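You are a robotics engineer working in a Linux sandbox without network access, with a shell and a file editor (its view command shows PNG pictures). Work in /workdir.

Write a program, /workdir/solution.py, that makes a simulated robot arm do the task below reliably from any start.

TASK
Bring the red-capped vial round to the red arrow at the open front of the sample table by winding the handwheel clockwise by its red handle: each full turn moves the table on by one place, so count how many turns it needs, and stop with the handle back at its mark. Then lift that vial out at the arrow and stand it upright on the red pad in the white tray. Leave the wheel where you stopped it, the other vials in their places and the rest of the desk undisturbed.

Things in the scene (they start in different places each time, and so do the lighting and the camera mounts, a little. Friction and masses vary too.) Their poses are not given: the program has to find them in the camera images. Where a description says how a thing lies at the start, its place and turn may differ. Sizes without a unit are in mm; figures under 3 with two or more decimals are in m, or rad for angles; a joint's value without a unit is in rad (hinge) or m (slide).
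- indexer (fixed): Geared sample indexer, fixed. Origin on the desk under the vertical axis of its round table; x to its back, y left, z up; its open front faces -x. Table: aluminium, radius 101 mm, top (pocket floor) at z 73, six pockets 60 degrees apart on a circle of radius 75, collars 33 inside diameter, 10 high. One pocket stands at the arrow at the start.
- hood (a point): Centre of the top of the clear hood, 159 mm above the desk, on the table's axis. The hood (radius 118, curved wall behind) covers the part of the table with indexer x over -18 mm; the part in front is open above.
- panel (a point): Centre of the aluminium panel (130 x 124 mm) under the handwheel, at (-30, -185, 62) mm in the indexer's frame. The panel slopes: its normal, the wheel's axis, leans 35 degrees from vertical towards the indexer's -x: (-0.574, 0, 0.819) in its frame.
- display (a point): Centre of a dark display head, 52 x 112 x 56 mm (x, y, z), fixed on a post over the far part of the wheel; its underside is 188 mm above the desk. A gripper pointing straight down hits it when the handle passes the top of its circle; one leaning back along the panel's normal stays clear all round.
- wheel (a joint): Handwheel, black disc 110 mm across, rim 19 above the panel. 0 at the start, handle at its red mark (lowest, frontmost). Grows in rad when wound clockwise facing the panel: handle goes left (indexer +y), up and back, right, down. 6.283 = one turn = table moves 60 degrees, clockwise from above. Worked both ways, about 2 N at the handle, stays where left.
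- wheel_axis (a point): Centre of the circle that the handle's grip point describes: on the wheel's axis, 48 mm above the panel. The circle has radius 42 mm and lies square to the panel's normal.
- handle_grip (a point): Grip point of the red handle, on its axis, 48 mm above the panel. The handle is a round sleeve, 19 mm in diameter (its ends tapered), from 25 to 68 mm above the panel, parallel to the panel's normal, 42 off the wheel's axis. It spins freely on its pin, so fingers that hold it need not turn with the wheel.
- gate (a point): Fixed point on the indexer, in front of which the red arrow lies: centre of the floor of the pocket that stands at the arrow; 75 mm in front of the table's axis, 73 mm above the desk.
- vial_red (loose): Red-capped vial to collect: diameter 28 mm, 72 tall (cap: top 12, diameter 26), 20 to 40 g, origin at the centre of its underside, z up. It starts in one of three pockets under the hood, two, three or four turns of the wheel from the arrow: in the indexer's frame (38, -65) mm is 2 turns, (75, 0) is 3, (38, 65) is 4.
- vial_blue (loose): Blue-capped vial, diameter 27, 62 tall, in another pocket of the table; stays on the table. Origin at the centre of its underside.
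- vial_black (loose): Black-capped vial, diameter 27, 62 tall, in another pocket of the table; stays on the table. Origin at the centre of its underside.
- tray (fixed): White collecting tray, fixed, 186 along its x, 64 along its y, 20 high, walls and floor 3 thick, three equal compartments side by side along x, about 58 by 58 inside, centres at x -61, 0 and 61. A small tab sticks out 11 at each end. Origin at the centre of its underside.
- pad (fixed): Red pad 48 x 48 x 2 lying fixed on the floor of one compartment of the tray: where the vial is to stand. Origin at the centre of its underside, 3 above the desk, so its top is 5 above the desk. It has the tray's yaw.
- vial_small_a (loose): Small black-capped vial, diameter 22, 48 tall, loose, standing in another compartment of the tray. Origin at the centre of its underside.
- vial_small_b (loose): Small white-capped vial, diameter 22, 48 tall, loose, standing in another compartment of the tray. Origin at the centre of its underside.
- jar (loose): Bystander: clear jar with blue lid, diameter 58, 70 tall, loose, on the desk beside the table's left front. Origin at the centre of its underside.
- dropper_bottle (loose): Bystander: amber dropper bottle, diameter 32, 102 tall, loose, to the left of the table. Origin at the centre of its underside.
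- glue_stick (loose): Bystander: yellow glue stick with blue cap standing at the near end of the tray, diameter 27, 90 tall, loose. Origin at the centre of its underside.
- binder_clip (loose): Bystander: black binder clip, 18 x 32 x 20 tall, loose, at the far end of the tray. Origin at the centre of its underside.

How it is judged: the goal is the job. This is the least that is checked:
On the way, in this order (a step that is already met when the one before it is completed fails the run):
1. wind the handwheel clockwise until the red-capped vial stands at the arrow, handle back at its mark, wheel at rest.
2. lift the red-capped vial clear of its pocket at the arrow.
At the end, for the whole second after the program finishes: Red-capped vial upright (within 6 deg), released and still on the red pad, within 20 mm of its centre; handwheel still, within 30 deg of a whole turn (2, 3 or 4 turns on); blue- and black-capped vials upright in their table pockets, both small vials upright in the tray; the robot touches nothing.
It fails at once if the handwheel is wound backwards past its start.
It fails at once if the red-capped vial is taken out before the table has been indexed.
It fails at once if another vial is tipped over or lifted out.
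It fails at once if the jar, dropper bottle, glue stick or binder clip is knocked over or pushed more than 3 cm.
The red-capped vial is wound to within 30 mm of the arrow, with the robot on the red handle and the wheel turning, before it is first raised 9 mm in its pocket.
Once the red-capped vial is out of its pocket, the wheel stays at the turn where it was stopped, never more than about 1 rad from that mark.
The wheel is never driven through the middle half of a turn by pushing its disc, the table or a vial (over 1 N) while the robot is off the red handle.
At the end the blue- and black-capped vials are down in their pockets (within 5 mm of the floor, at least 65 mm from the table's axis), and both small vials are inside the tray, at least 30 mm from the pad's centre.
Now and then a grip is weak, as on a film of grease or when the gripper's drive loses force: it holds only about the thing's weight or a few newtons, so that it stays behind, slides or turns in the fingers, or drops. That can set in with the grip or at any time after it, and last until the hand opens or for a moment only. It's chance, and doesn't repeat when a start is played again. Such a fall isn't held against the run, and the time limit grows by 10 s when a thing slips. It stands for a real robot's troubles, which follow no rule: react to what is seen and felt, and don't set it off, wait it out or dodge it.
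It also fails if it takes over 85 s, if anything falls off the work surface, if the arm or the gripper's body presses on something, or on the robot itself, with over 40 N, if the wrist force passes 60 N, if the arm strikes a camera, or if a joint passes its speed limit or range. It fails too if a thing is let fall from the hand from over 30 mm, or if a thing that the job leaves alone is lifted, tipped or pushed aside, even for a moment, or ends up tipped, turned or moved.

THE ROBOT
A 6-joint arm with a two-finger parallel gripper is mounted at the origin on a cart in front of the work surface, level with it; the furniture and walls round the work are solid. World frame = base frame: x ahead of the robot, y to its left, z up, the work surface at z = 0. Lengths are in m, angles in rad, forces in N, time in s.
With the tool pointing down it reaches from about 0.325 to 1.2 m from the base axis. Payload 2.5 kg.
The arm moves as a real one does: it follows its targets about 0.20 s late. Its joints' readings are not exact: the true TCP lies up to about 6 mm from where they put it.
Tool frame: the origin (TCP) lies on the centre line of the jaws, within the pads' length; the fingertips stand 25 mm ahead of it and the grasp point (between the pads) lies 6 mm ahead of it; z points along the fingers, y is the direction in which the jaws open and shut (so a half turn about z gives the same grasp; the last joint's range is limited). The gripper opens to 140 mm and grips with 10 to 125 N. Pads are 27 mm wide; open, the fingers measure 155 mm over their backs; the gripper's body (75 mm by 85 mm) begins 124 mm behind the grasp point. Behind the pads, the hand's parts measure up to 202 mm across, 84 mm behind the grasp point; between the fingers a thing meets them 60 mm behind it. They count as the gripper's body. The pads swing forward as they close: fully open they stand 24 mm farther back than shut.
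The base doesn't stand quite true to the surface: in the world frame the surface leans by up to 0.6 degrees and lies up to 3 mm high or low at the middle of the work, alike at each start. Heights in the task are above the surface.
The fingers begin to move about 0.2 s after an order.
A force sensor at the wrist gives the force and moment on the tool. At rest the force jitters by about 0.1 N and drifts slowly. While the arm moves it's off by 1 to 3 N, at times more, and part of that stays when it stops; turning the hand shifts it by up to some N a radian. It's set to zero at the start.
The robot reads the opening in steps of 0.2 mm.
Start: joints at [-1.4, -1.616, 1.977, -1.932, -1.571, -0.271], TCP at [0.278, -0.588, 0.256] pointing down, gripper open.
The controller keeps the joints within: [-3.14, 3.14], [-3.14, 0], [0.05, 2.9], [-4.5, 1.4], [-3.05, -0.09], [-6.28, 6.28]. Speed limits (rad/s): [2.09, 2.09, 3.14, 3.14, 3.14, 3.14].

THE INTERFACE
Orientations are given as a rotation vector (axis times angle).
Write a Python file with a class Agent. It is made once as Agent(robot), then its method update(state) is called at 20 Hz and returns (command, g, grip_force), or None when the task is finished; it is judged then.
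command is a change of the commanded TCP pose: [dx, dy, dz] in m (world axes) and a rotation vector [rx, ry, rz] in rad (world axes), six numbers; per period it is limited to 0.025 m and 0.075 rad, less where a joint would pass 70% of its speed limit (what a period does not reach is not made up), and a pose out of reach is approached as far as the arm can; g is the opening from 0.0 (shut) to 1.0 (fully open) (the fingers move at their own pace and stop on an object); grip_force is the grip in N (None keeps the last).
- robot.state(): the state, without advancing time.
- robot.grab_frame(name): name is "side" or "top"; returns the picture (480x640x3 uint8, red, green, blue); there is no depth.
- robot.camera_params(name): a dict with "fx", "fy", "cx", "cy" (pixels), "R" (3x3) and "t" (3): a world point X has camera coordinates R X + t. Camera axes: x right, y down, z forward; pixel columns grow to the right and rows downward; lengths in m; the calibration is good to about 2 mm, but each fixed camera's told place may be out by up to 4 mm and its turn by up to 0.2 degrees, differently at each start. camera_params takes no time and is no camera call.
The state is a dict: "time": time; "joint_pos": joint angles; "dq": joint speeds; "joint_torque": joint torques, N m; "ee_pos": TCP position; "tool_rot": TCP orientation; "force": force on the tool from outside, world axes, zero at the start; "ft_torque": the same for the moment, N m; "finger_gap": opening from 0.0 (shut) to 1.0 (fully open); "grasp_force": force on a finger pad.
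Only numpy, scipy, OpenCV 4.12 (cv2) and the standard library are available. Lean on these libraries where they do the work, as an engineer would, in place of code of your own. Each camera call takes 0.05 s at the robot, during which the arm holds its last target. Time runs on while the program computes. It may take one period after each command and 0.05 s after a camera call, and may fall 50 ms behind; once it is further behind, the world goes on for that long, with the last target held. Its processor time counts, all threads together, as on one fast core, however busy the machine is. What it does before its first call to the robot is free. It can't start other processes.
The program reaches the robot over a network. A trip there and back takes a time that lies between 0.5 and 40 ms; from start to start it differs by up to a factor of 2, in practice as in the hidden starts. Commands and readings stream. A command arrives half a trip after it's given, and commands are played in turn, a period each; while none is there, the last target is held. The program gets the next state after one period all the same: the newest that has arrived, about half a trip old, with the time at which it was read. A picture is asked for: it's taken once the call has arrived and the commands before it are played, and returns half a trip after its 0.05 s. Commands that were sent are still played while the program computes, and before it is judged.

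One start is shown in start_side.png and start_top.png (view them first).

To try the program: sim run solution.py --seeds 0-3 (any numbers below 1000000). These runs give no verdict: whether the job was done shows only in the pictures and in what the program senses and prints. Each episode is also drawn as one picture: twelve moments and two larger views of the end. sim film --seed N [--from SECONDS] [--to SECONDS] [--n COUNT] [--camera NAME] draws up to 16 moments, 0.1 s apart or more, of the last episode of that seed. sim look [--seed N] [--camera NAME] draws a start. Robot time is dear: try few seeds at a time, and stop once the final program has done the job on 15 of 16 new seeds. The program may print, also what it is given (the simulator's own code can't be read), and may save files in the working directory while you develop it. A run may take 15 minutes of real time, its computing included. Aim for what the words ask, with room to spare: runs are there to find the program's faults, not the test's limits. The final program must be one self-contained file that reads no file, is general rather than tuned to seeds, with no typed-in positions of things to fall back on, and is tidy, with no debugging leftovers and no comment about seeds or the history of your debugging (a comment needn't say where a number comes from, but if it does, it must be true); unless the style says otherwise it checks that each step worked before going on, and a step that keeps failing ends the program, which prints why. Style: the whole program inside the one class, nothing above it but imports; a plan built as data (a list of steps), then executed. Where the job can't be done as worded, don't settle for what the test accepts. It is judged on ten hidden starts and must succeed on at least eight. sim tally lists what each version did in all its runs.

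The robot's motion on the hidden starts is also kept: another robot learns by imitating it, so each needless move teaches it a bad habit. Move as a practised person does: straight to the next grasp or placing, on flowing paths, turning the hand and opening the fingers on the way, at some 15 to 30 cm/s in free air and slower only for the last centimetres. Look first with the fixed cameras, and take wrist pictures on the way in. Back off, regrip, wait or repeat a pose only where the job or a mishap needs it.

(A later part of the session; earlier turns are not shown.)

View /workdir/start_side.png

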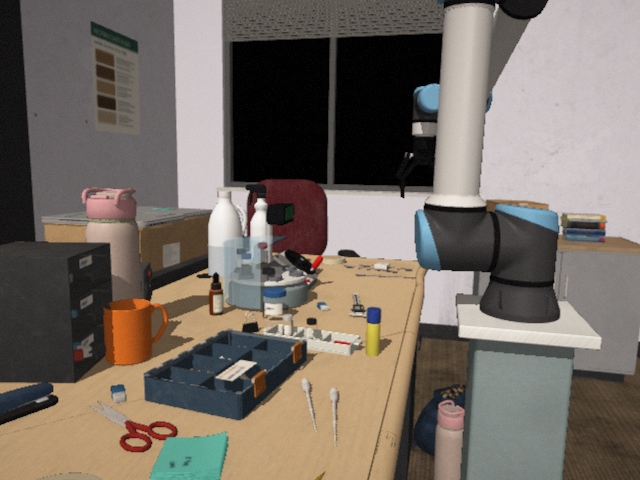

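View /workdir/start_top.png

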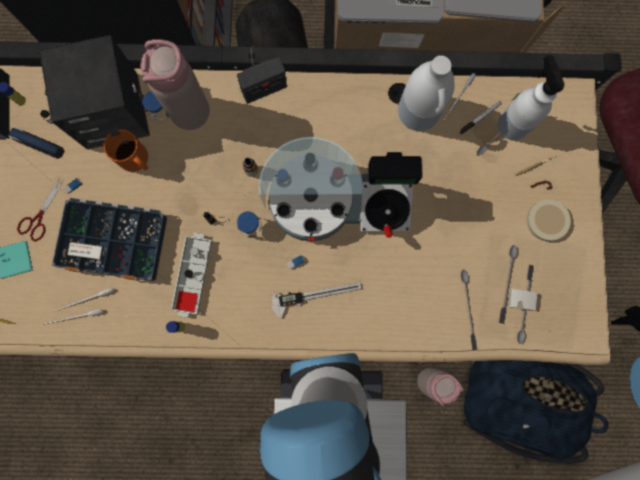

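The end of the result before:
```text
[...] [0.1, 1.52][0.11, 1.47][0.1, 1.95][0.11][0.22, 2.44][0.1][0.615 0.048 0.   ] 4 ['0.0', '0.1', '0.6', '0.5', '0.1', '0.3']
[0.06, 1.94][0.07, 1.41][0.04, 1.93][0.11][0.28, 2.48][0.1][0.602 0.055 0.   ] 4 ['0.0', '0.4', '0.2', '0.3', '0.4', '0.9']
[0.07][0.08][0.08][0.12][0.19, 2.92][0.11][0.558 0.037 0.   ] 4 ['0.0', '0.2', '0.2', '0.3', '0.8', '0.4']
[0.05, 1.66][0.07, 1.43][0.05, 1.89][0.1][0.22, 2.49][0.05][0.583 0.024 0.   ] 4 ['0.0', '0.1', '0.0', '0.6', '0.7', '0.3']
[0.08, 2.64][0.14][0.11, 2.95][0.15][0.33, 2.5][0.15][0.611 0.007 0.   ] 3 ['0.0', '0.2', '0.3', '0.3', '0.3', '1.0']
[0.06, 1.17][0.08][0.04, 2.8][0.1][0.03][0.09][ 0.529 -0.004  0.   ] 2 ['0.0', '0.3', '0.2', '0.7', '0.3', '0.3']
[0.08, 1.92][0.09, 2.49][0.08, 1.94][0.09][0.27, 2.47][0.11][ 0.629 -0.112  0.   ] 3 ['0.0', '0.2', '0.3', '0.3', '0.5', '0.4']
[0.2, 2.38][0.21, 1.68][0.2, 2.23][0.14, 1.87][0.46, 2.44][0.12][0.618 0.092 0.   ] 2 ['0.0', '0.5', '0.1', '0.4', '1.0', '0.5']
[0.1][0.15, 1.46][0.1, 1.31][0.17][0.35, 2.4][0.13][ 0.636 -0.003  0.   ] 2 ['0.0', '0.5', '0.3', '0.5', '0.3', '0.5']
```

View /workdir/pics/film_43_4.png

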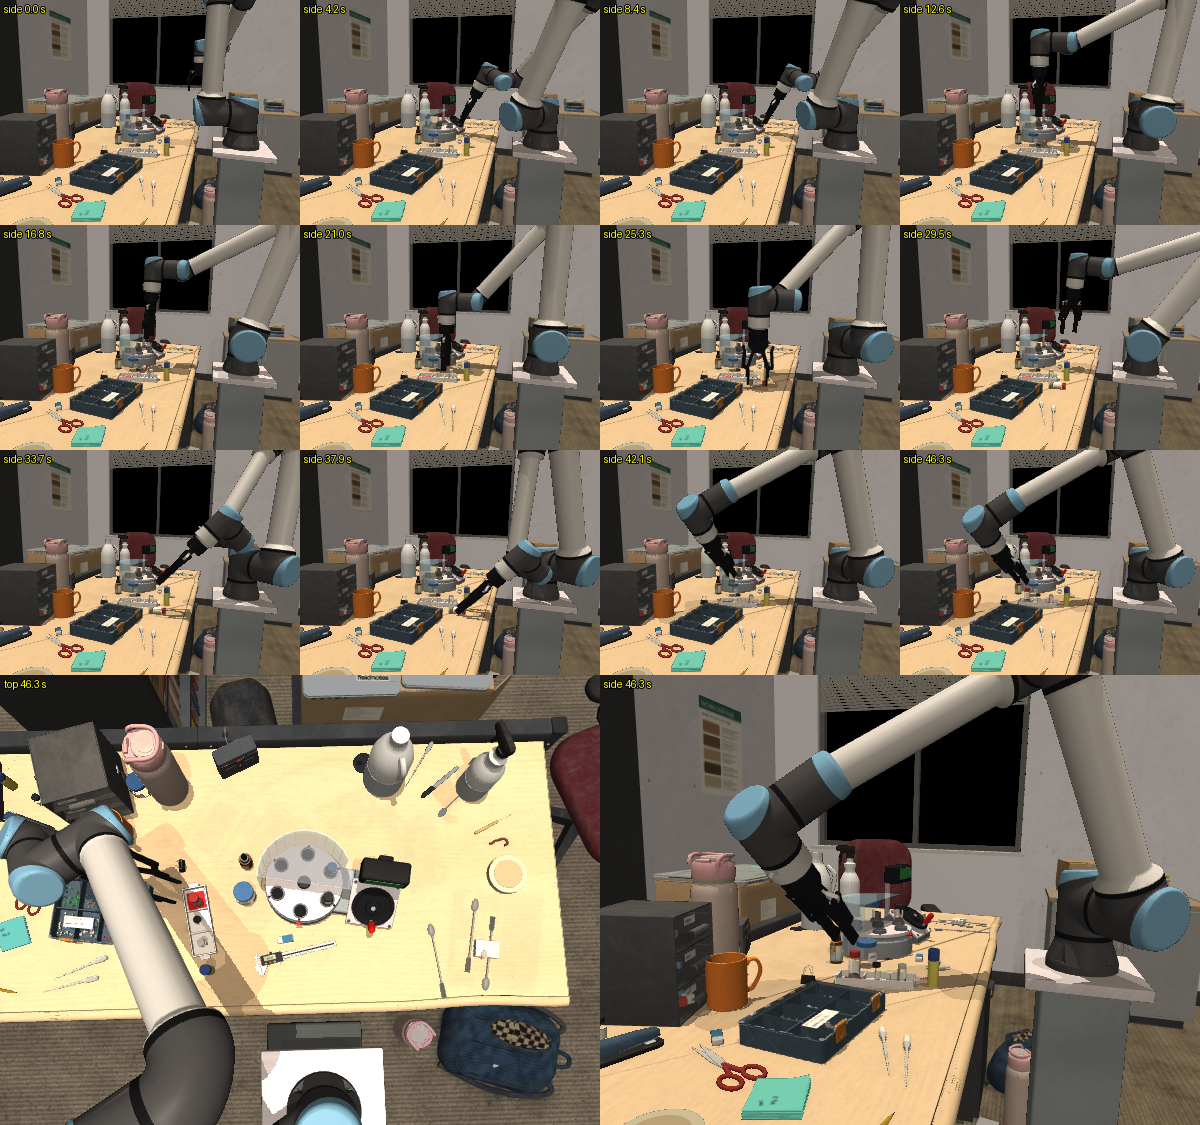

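```bash
cd /workdir; awk 'length>120' solution.py; grep -n -i -E "dbg|seed|todo|debug" solution.py; sim run solution.py --seeds 100-107 | grep -v printed
```

```text
seed 100: ran (18.17 s)
  peaks (forces smoothed over 0.04 s; joint_speed as a share of its limit): {'wrist_N': 19.61, 'joint_speed': 0.45}
    The red-capped vial is 3 turns from the arrow.
    Done: the red-capped vial stands on the pad.
seed 101: ran (20.96 s, 0.11 s of it while the program computed)
  peaks (forces smoothed over 0.04 s; joint_speed as a share of its limit): {'wrist_N': 22.58, 'joint_speed': 0.43}
    The red-capped vial is 4 turns from the arrow.
    Done: the red-capped vial stands on the pad.
seed 102: ran (18.52 s)
  peaks (forces smoothed over 0.04 s; joint_speed as a share of its limit): {'wrist_N': 18.63, 'joint_speed': 0.45}
    The red-capped vial is 3 turns from the arrow.
    Done: the red-capped vial stands on the pad.
seed 103: ran (17.07 s)
  peaks (forces smoothed over 0.04 s; joint_speed as a share of its limit): {'wrist_N': 18.47, 'joint_speed': 0.45}
    The red-capped vial is 2 turns from the arrow.
    Done: the red-capped vial stands on the pad.
seed 104: ran (18.77 s)
  peaks (forces smoothed over 0.04 s; joint_speed as a share of its limit): {'wrist_N': 19.22, 'joint_speed': 0.45}
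    The red-capped vial is 3 turns from the arrow.
    Done: the red-capped vial stands on the pad.
seed 105: ran (20.52 s)
  peaks (forces smoothed over 0.04 s; joint_speed as a share of its limit): {'wrist_N': 16.95, 'joint_speed': 0.51}
    The red-capped vial is 4 turns from the arrow.
    Done: the red-capped vial stands on the pad.
seed 106: ran (18.65 s, 0.07 s of it while the program computed)
  peaks (forces smoothed over 0.04 s; joint_speed as a share of its limit): {'wrist_N': 23.92, 'joint_speed': 0.44}
    The red-capped vial is 3 turns from the arrow.
    Done: the red-capped vial stands on the pad.
seed 107: ran (16.82 s)
  peaks (forces smoothed over 0.04 s; joint_speed as a share of its limit): {'wrist_N': 18.54, 'joint_speed': 0.45}
    The red-capped vial is 2 turns from the arrow.
    Done: the red-capped vial stands on the pad.
seed 100 drawn, picture: /workdir/pics/film_51_100.png
seed 101 drawn, picture: /workdir/pics/film_51_101.png
seed 102 drawn, picture: /workdir/pics/film_51_102.png
seed 103 drawn, picture: /workdir/pics/film_51_103.png
seed 104 drawn, picture: /workdir/pics/film_51_104.png
seed 105 drawn, picture: /workdir/pics/film_51_105.png
seed 106 drawn, picture: /workdir/pics/film_51_106.png
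seed 107 drawn, picture: /workdir/pics/film_51_107.png
8 run
```

```bash
cd /workdir; sim tally | tail -8; python3 - <<'E'
import cv2,numpy as np,glob
ims=[cv2.imread(glob.glob('pics/film_*_%d.png'%s)[0]) for s in range(100,108)]
t=[np.hstack([cv2.resize(i[760:1010,100:460],None,fx=1.6,fy=1.6),cv2.resize(i[860:1060,770:970],None,fx=2,fy=2)]) for i in ims]
cv2.imwrite('pics/z1.png',np.vstack([np.hstack(t[k:k+2]) for k in range(0,8,2)]))
E
```

View /workdir/pics/z1.png

```text
version 4, dev.py: 4 runs, on seeds 1,3-4,11; peak wrist force 33 N, highest fall 0 mm, largest shift of a thing to be left alone 0 mm
version 5, dev.py: 3 runs, on seeds 0-1,4; peak wrist force 21 N, highest fall 227 mm, largest shift of a thing to be left alone 0 mm
version 6, dev.py: 3 runs, on seeds 0-1,4; peak wrist force 56 N, highest fall 105 mm, largest shift of a thing to be left alone 0 mm
version 7, dev.py: 3 runs, on seeds 0-1,4; peak wrist force 21 N, highest fall 105 mm, largest shift of a thing to be left alone 0 mm
version 8, dev.py: 8 runs, on seeds 20-27; peak wrist force 24 N, highest fall 0 mm, largest shift of a thing to be left alone 0 mm
version 9, dev.py: 4 runs, on seeds 1,4,24,27; peak wrist force 21 N, highest fall 123 mm, largest shift of a thing to be left alone 0 mm
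version 10, dev.py: 4 runs, on seeds 1,4,24,27; peak wrist force 22 N, highest fall 123 mm, largest shift of a thing to be left alone 0 mm
version 11, solution.py as it stands: 8 runs, on seeds 100-107; peak wrist force 24 N, highest fall 0 mm, largest shift of a thing to be left alone 0 mm
```

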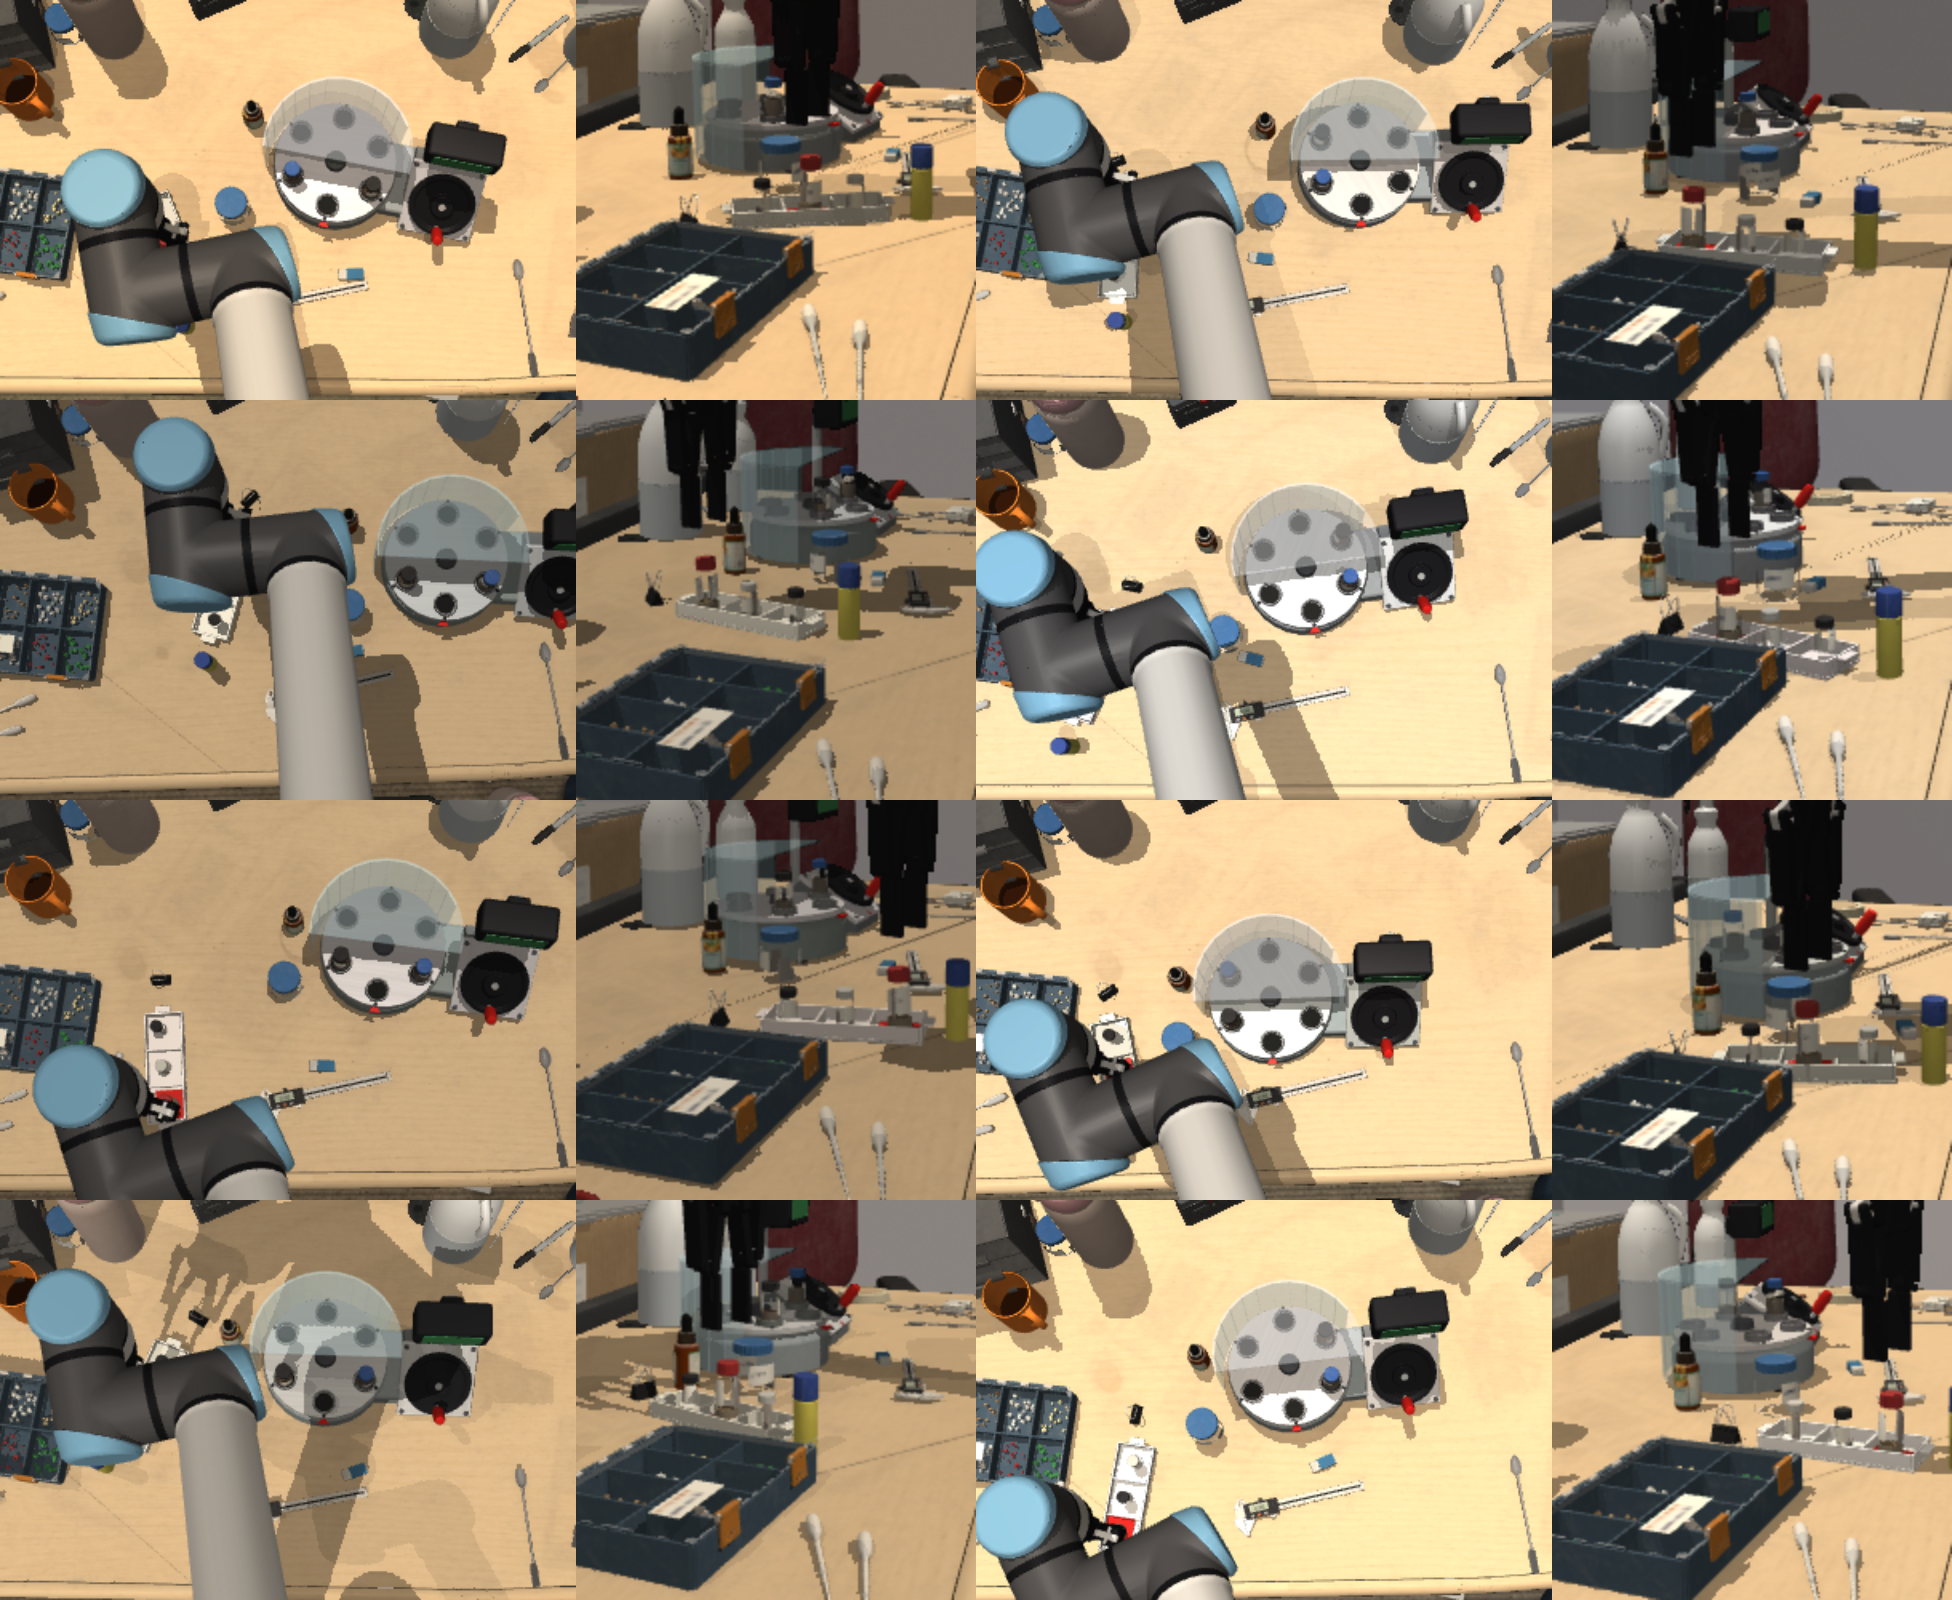

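```bash
cd /workdir; sim run solution.py --seeds 108-115 | grep -v -E "printed|drawn"; sim tally; python3 - <<'E'
import cv2,numpy as np,glob
ims=[cv2.imread(glob.glob('pics/film_*_%d.png'%s)[0]) for s in range(108,116)]
t=[np.hstack([cv2.resize(i[760:1010,130:490],None,fx=1.6,fy=1.6),cv2.resize(i[860:1060,785:985],None,fx=2,fy=2)]) for i in ims]
cv2.imwrite('pics/z1.png',np.vstack([np.hstack(t[k:k+2]) for k in range(0,8,2)]))
E
```

View /workdir/pics/z1.png

```text
seed 108: ran (16.57 s)
  peaks (forces smoothed over 0.04 s; joint_speed as a share of its limit): {'wrist_N': 15.94, 'joint_speed': 0.46}
    The red-capped vial is 2 turns from the arrow.
    Done: the red-capped vial stands on the pad.
seed 109: ran (16.72 s)
  peaks (forces smoothed over 0.04 s; joint_speed as a share of its limit): {'wrist_N': 18.81, 'joint_speed': 0.47}
    The red-capped vial is 2 turns from the arrow.
    Done: the red-capped vial stands on the pad.
seed 110: ran (18.61 s)
  peaks (forces smoothed over 0.04 s; joint_speed as a share of its limit): {'wrist_N': 19.55, 'joint_speed': 0.5}
    The red-capped vial is 3 turns from the arrow.
    Done: the red-capped vial stands on the pad.
seed 111: ran (20.65 s, 0.1 s of it while the program computed)
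  peaks (forces smoothed over 0.04 s; joint_speed as a share of its limit): {'wrist_N': 15.1, 'joint_speed': 0.5}
    The red-capped vial is 4 turns from the arrow.
    Done: the red-capped vial stands on the pad.
seed 112: ran (18.29 s)
  peaks (forces smoothed over 0.04 s; joint_speed as a share of its limit): {'wrist_N': 16.58, 'joint_speed': 0.44}
    The red-capped vial is 3 turns from the arrow.
    Done: the red-capped vial stands on the pad.
seed 113: ran (20.94 s, 0.05 s of it while the program computed)
  peaks (forces smoothed over 0.04 s; joint_speed as a share of its limit): {'wrist_N': 22.08, 'joint_speed': 0.47}
    The red-capped vial is 4 turns from the arrow.
    Done: the red-capped vial stands on the pad.
seed 114: ran (18.96 s, 0.06 s of it while the program computed)
  peaks (forces smoothed over 0.04 s; joint_speed as a share of its limit): {'wrist_N': 18.13, 'joint_speed': 0.46}
    The red-capped vial is 3 turns from the arrow.
    Done: the red-capped vial stands on the pad.
seed 115: ran (20.27 s)
  peaks (forces smoothed over 0.04 s; joint_speed as a share of its limit): {'wrist_N': 20.12, 'joint_speed': 0.47}
    The red-capped vial is 4 turns from the arrow.
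    Done: the red-capped vial stands on the pad.
8 run
version 1, probe.py: 12 runs, on seeds 0-11; peak wrist force 0 N, highest fall 0 mm, largest shift of a thing to be left alone 0 mm
version 2, dev.py: 1 runs, on seeds 0; peak wrist force 38 N, highest fall 0 mm, largest shift of a thing to be left alone 0 mm
version 3, dev.py: 1 runs, on seeds 0; peak wrist force 25 N, highest fall 0 mm, largest shift of a thing to be left alone 0 mm
version 4, dev.py: 4 runs, on seeds 1,3-4,11; peak wrist force 33 N, highest fall 0 mm, largest shift of a thing to be left alone 0 mm
version 5, dev.py: 3 runs, on seeds 0-1,4; peak wrist force 21 N, highest fall 227 mm, largest shift of a thing to be left alone 0 mm
version 6, dev.py: 3 runs, on seeds 0-1,4; peak wrist force 56 N, highest fall 105 mm, largest shift of a thing to be left alone 0 mm
version 7, dev.py: 3 runs, on seeds 0-1,4; peak wrist force 21 N, highest fall 105 mm, largest shift of a thing to be left alone 0 mm
version 8, dev.py: 8 runs, on seeds 20-27; peak wrist force 24 N, highest fall 0 mm, largest shift of a thing to be left alone 0 mm
version 9, dev.py: 4 runs, on seeds 1,4,24,27; peak wrist force 21 N, highest fall 123 mm, largest shift of a thing to be left alone 0 mm
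version 10, dev.py: 4 runs, on seeds 1,4,24,27; peak wrist force 22 N, highest fall 123 mm, largest shift of a thing to be left alone 0 mm
version 11, solution.py as it stands: 16 runs, on seeds 100-115; peak wrist force 24 N, highest fall 0 mm, largest shift of a thing to be left alone 0 mm
```

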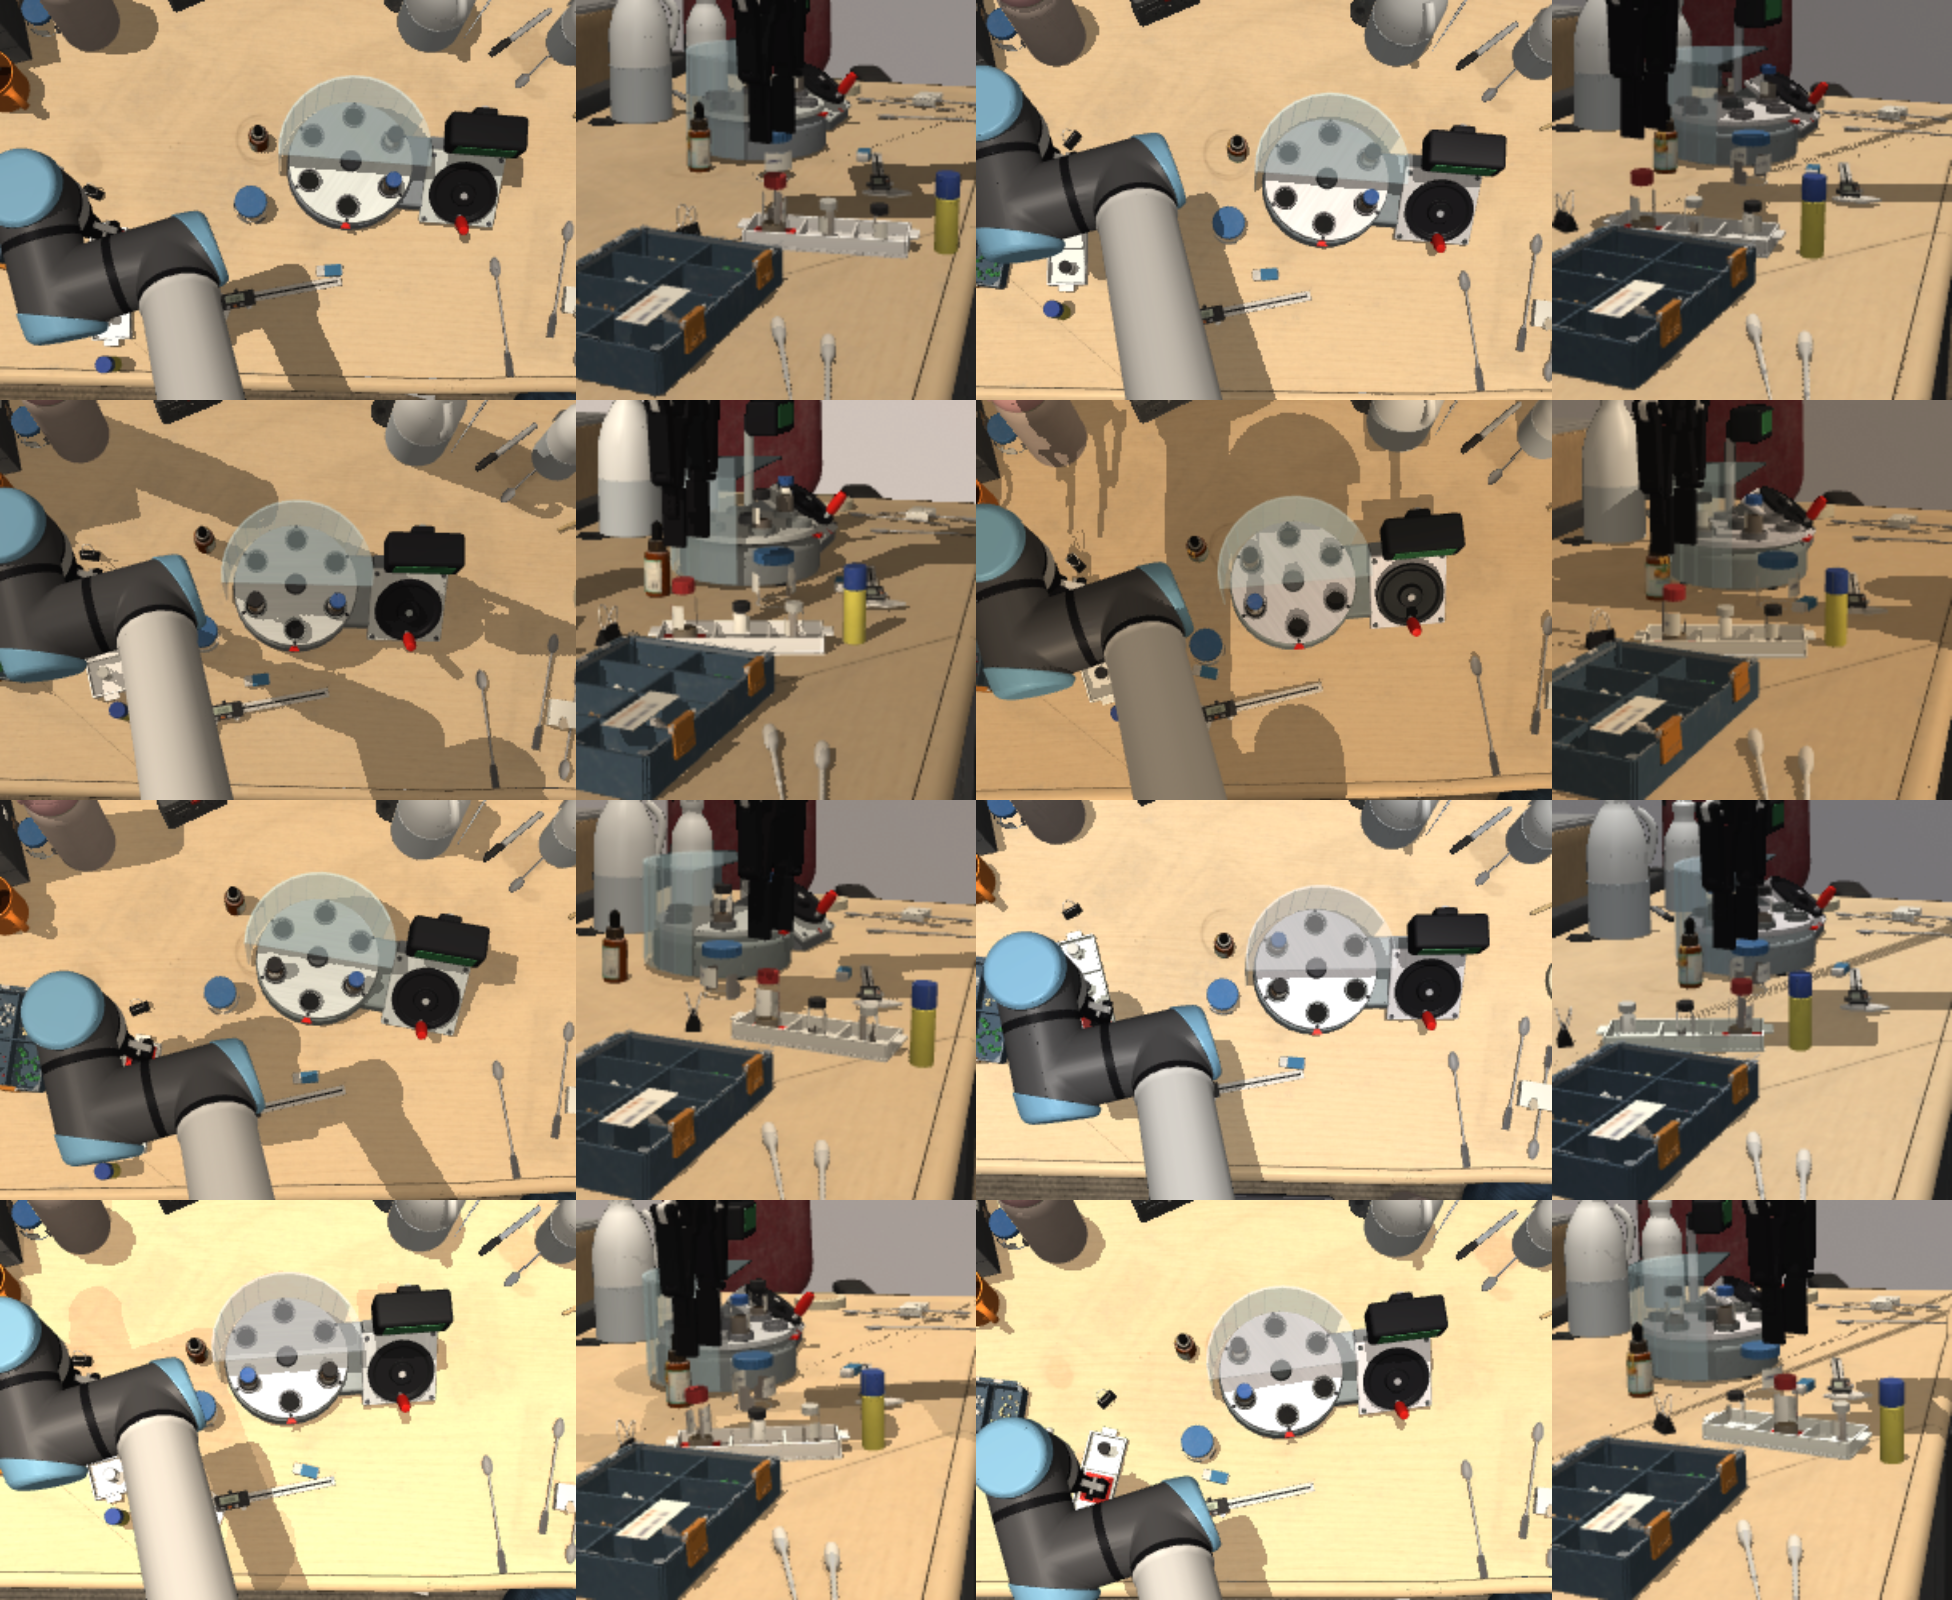

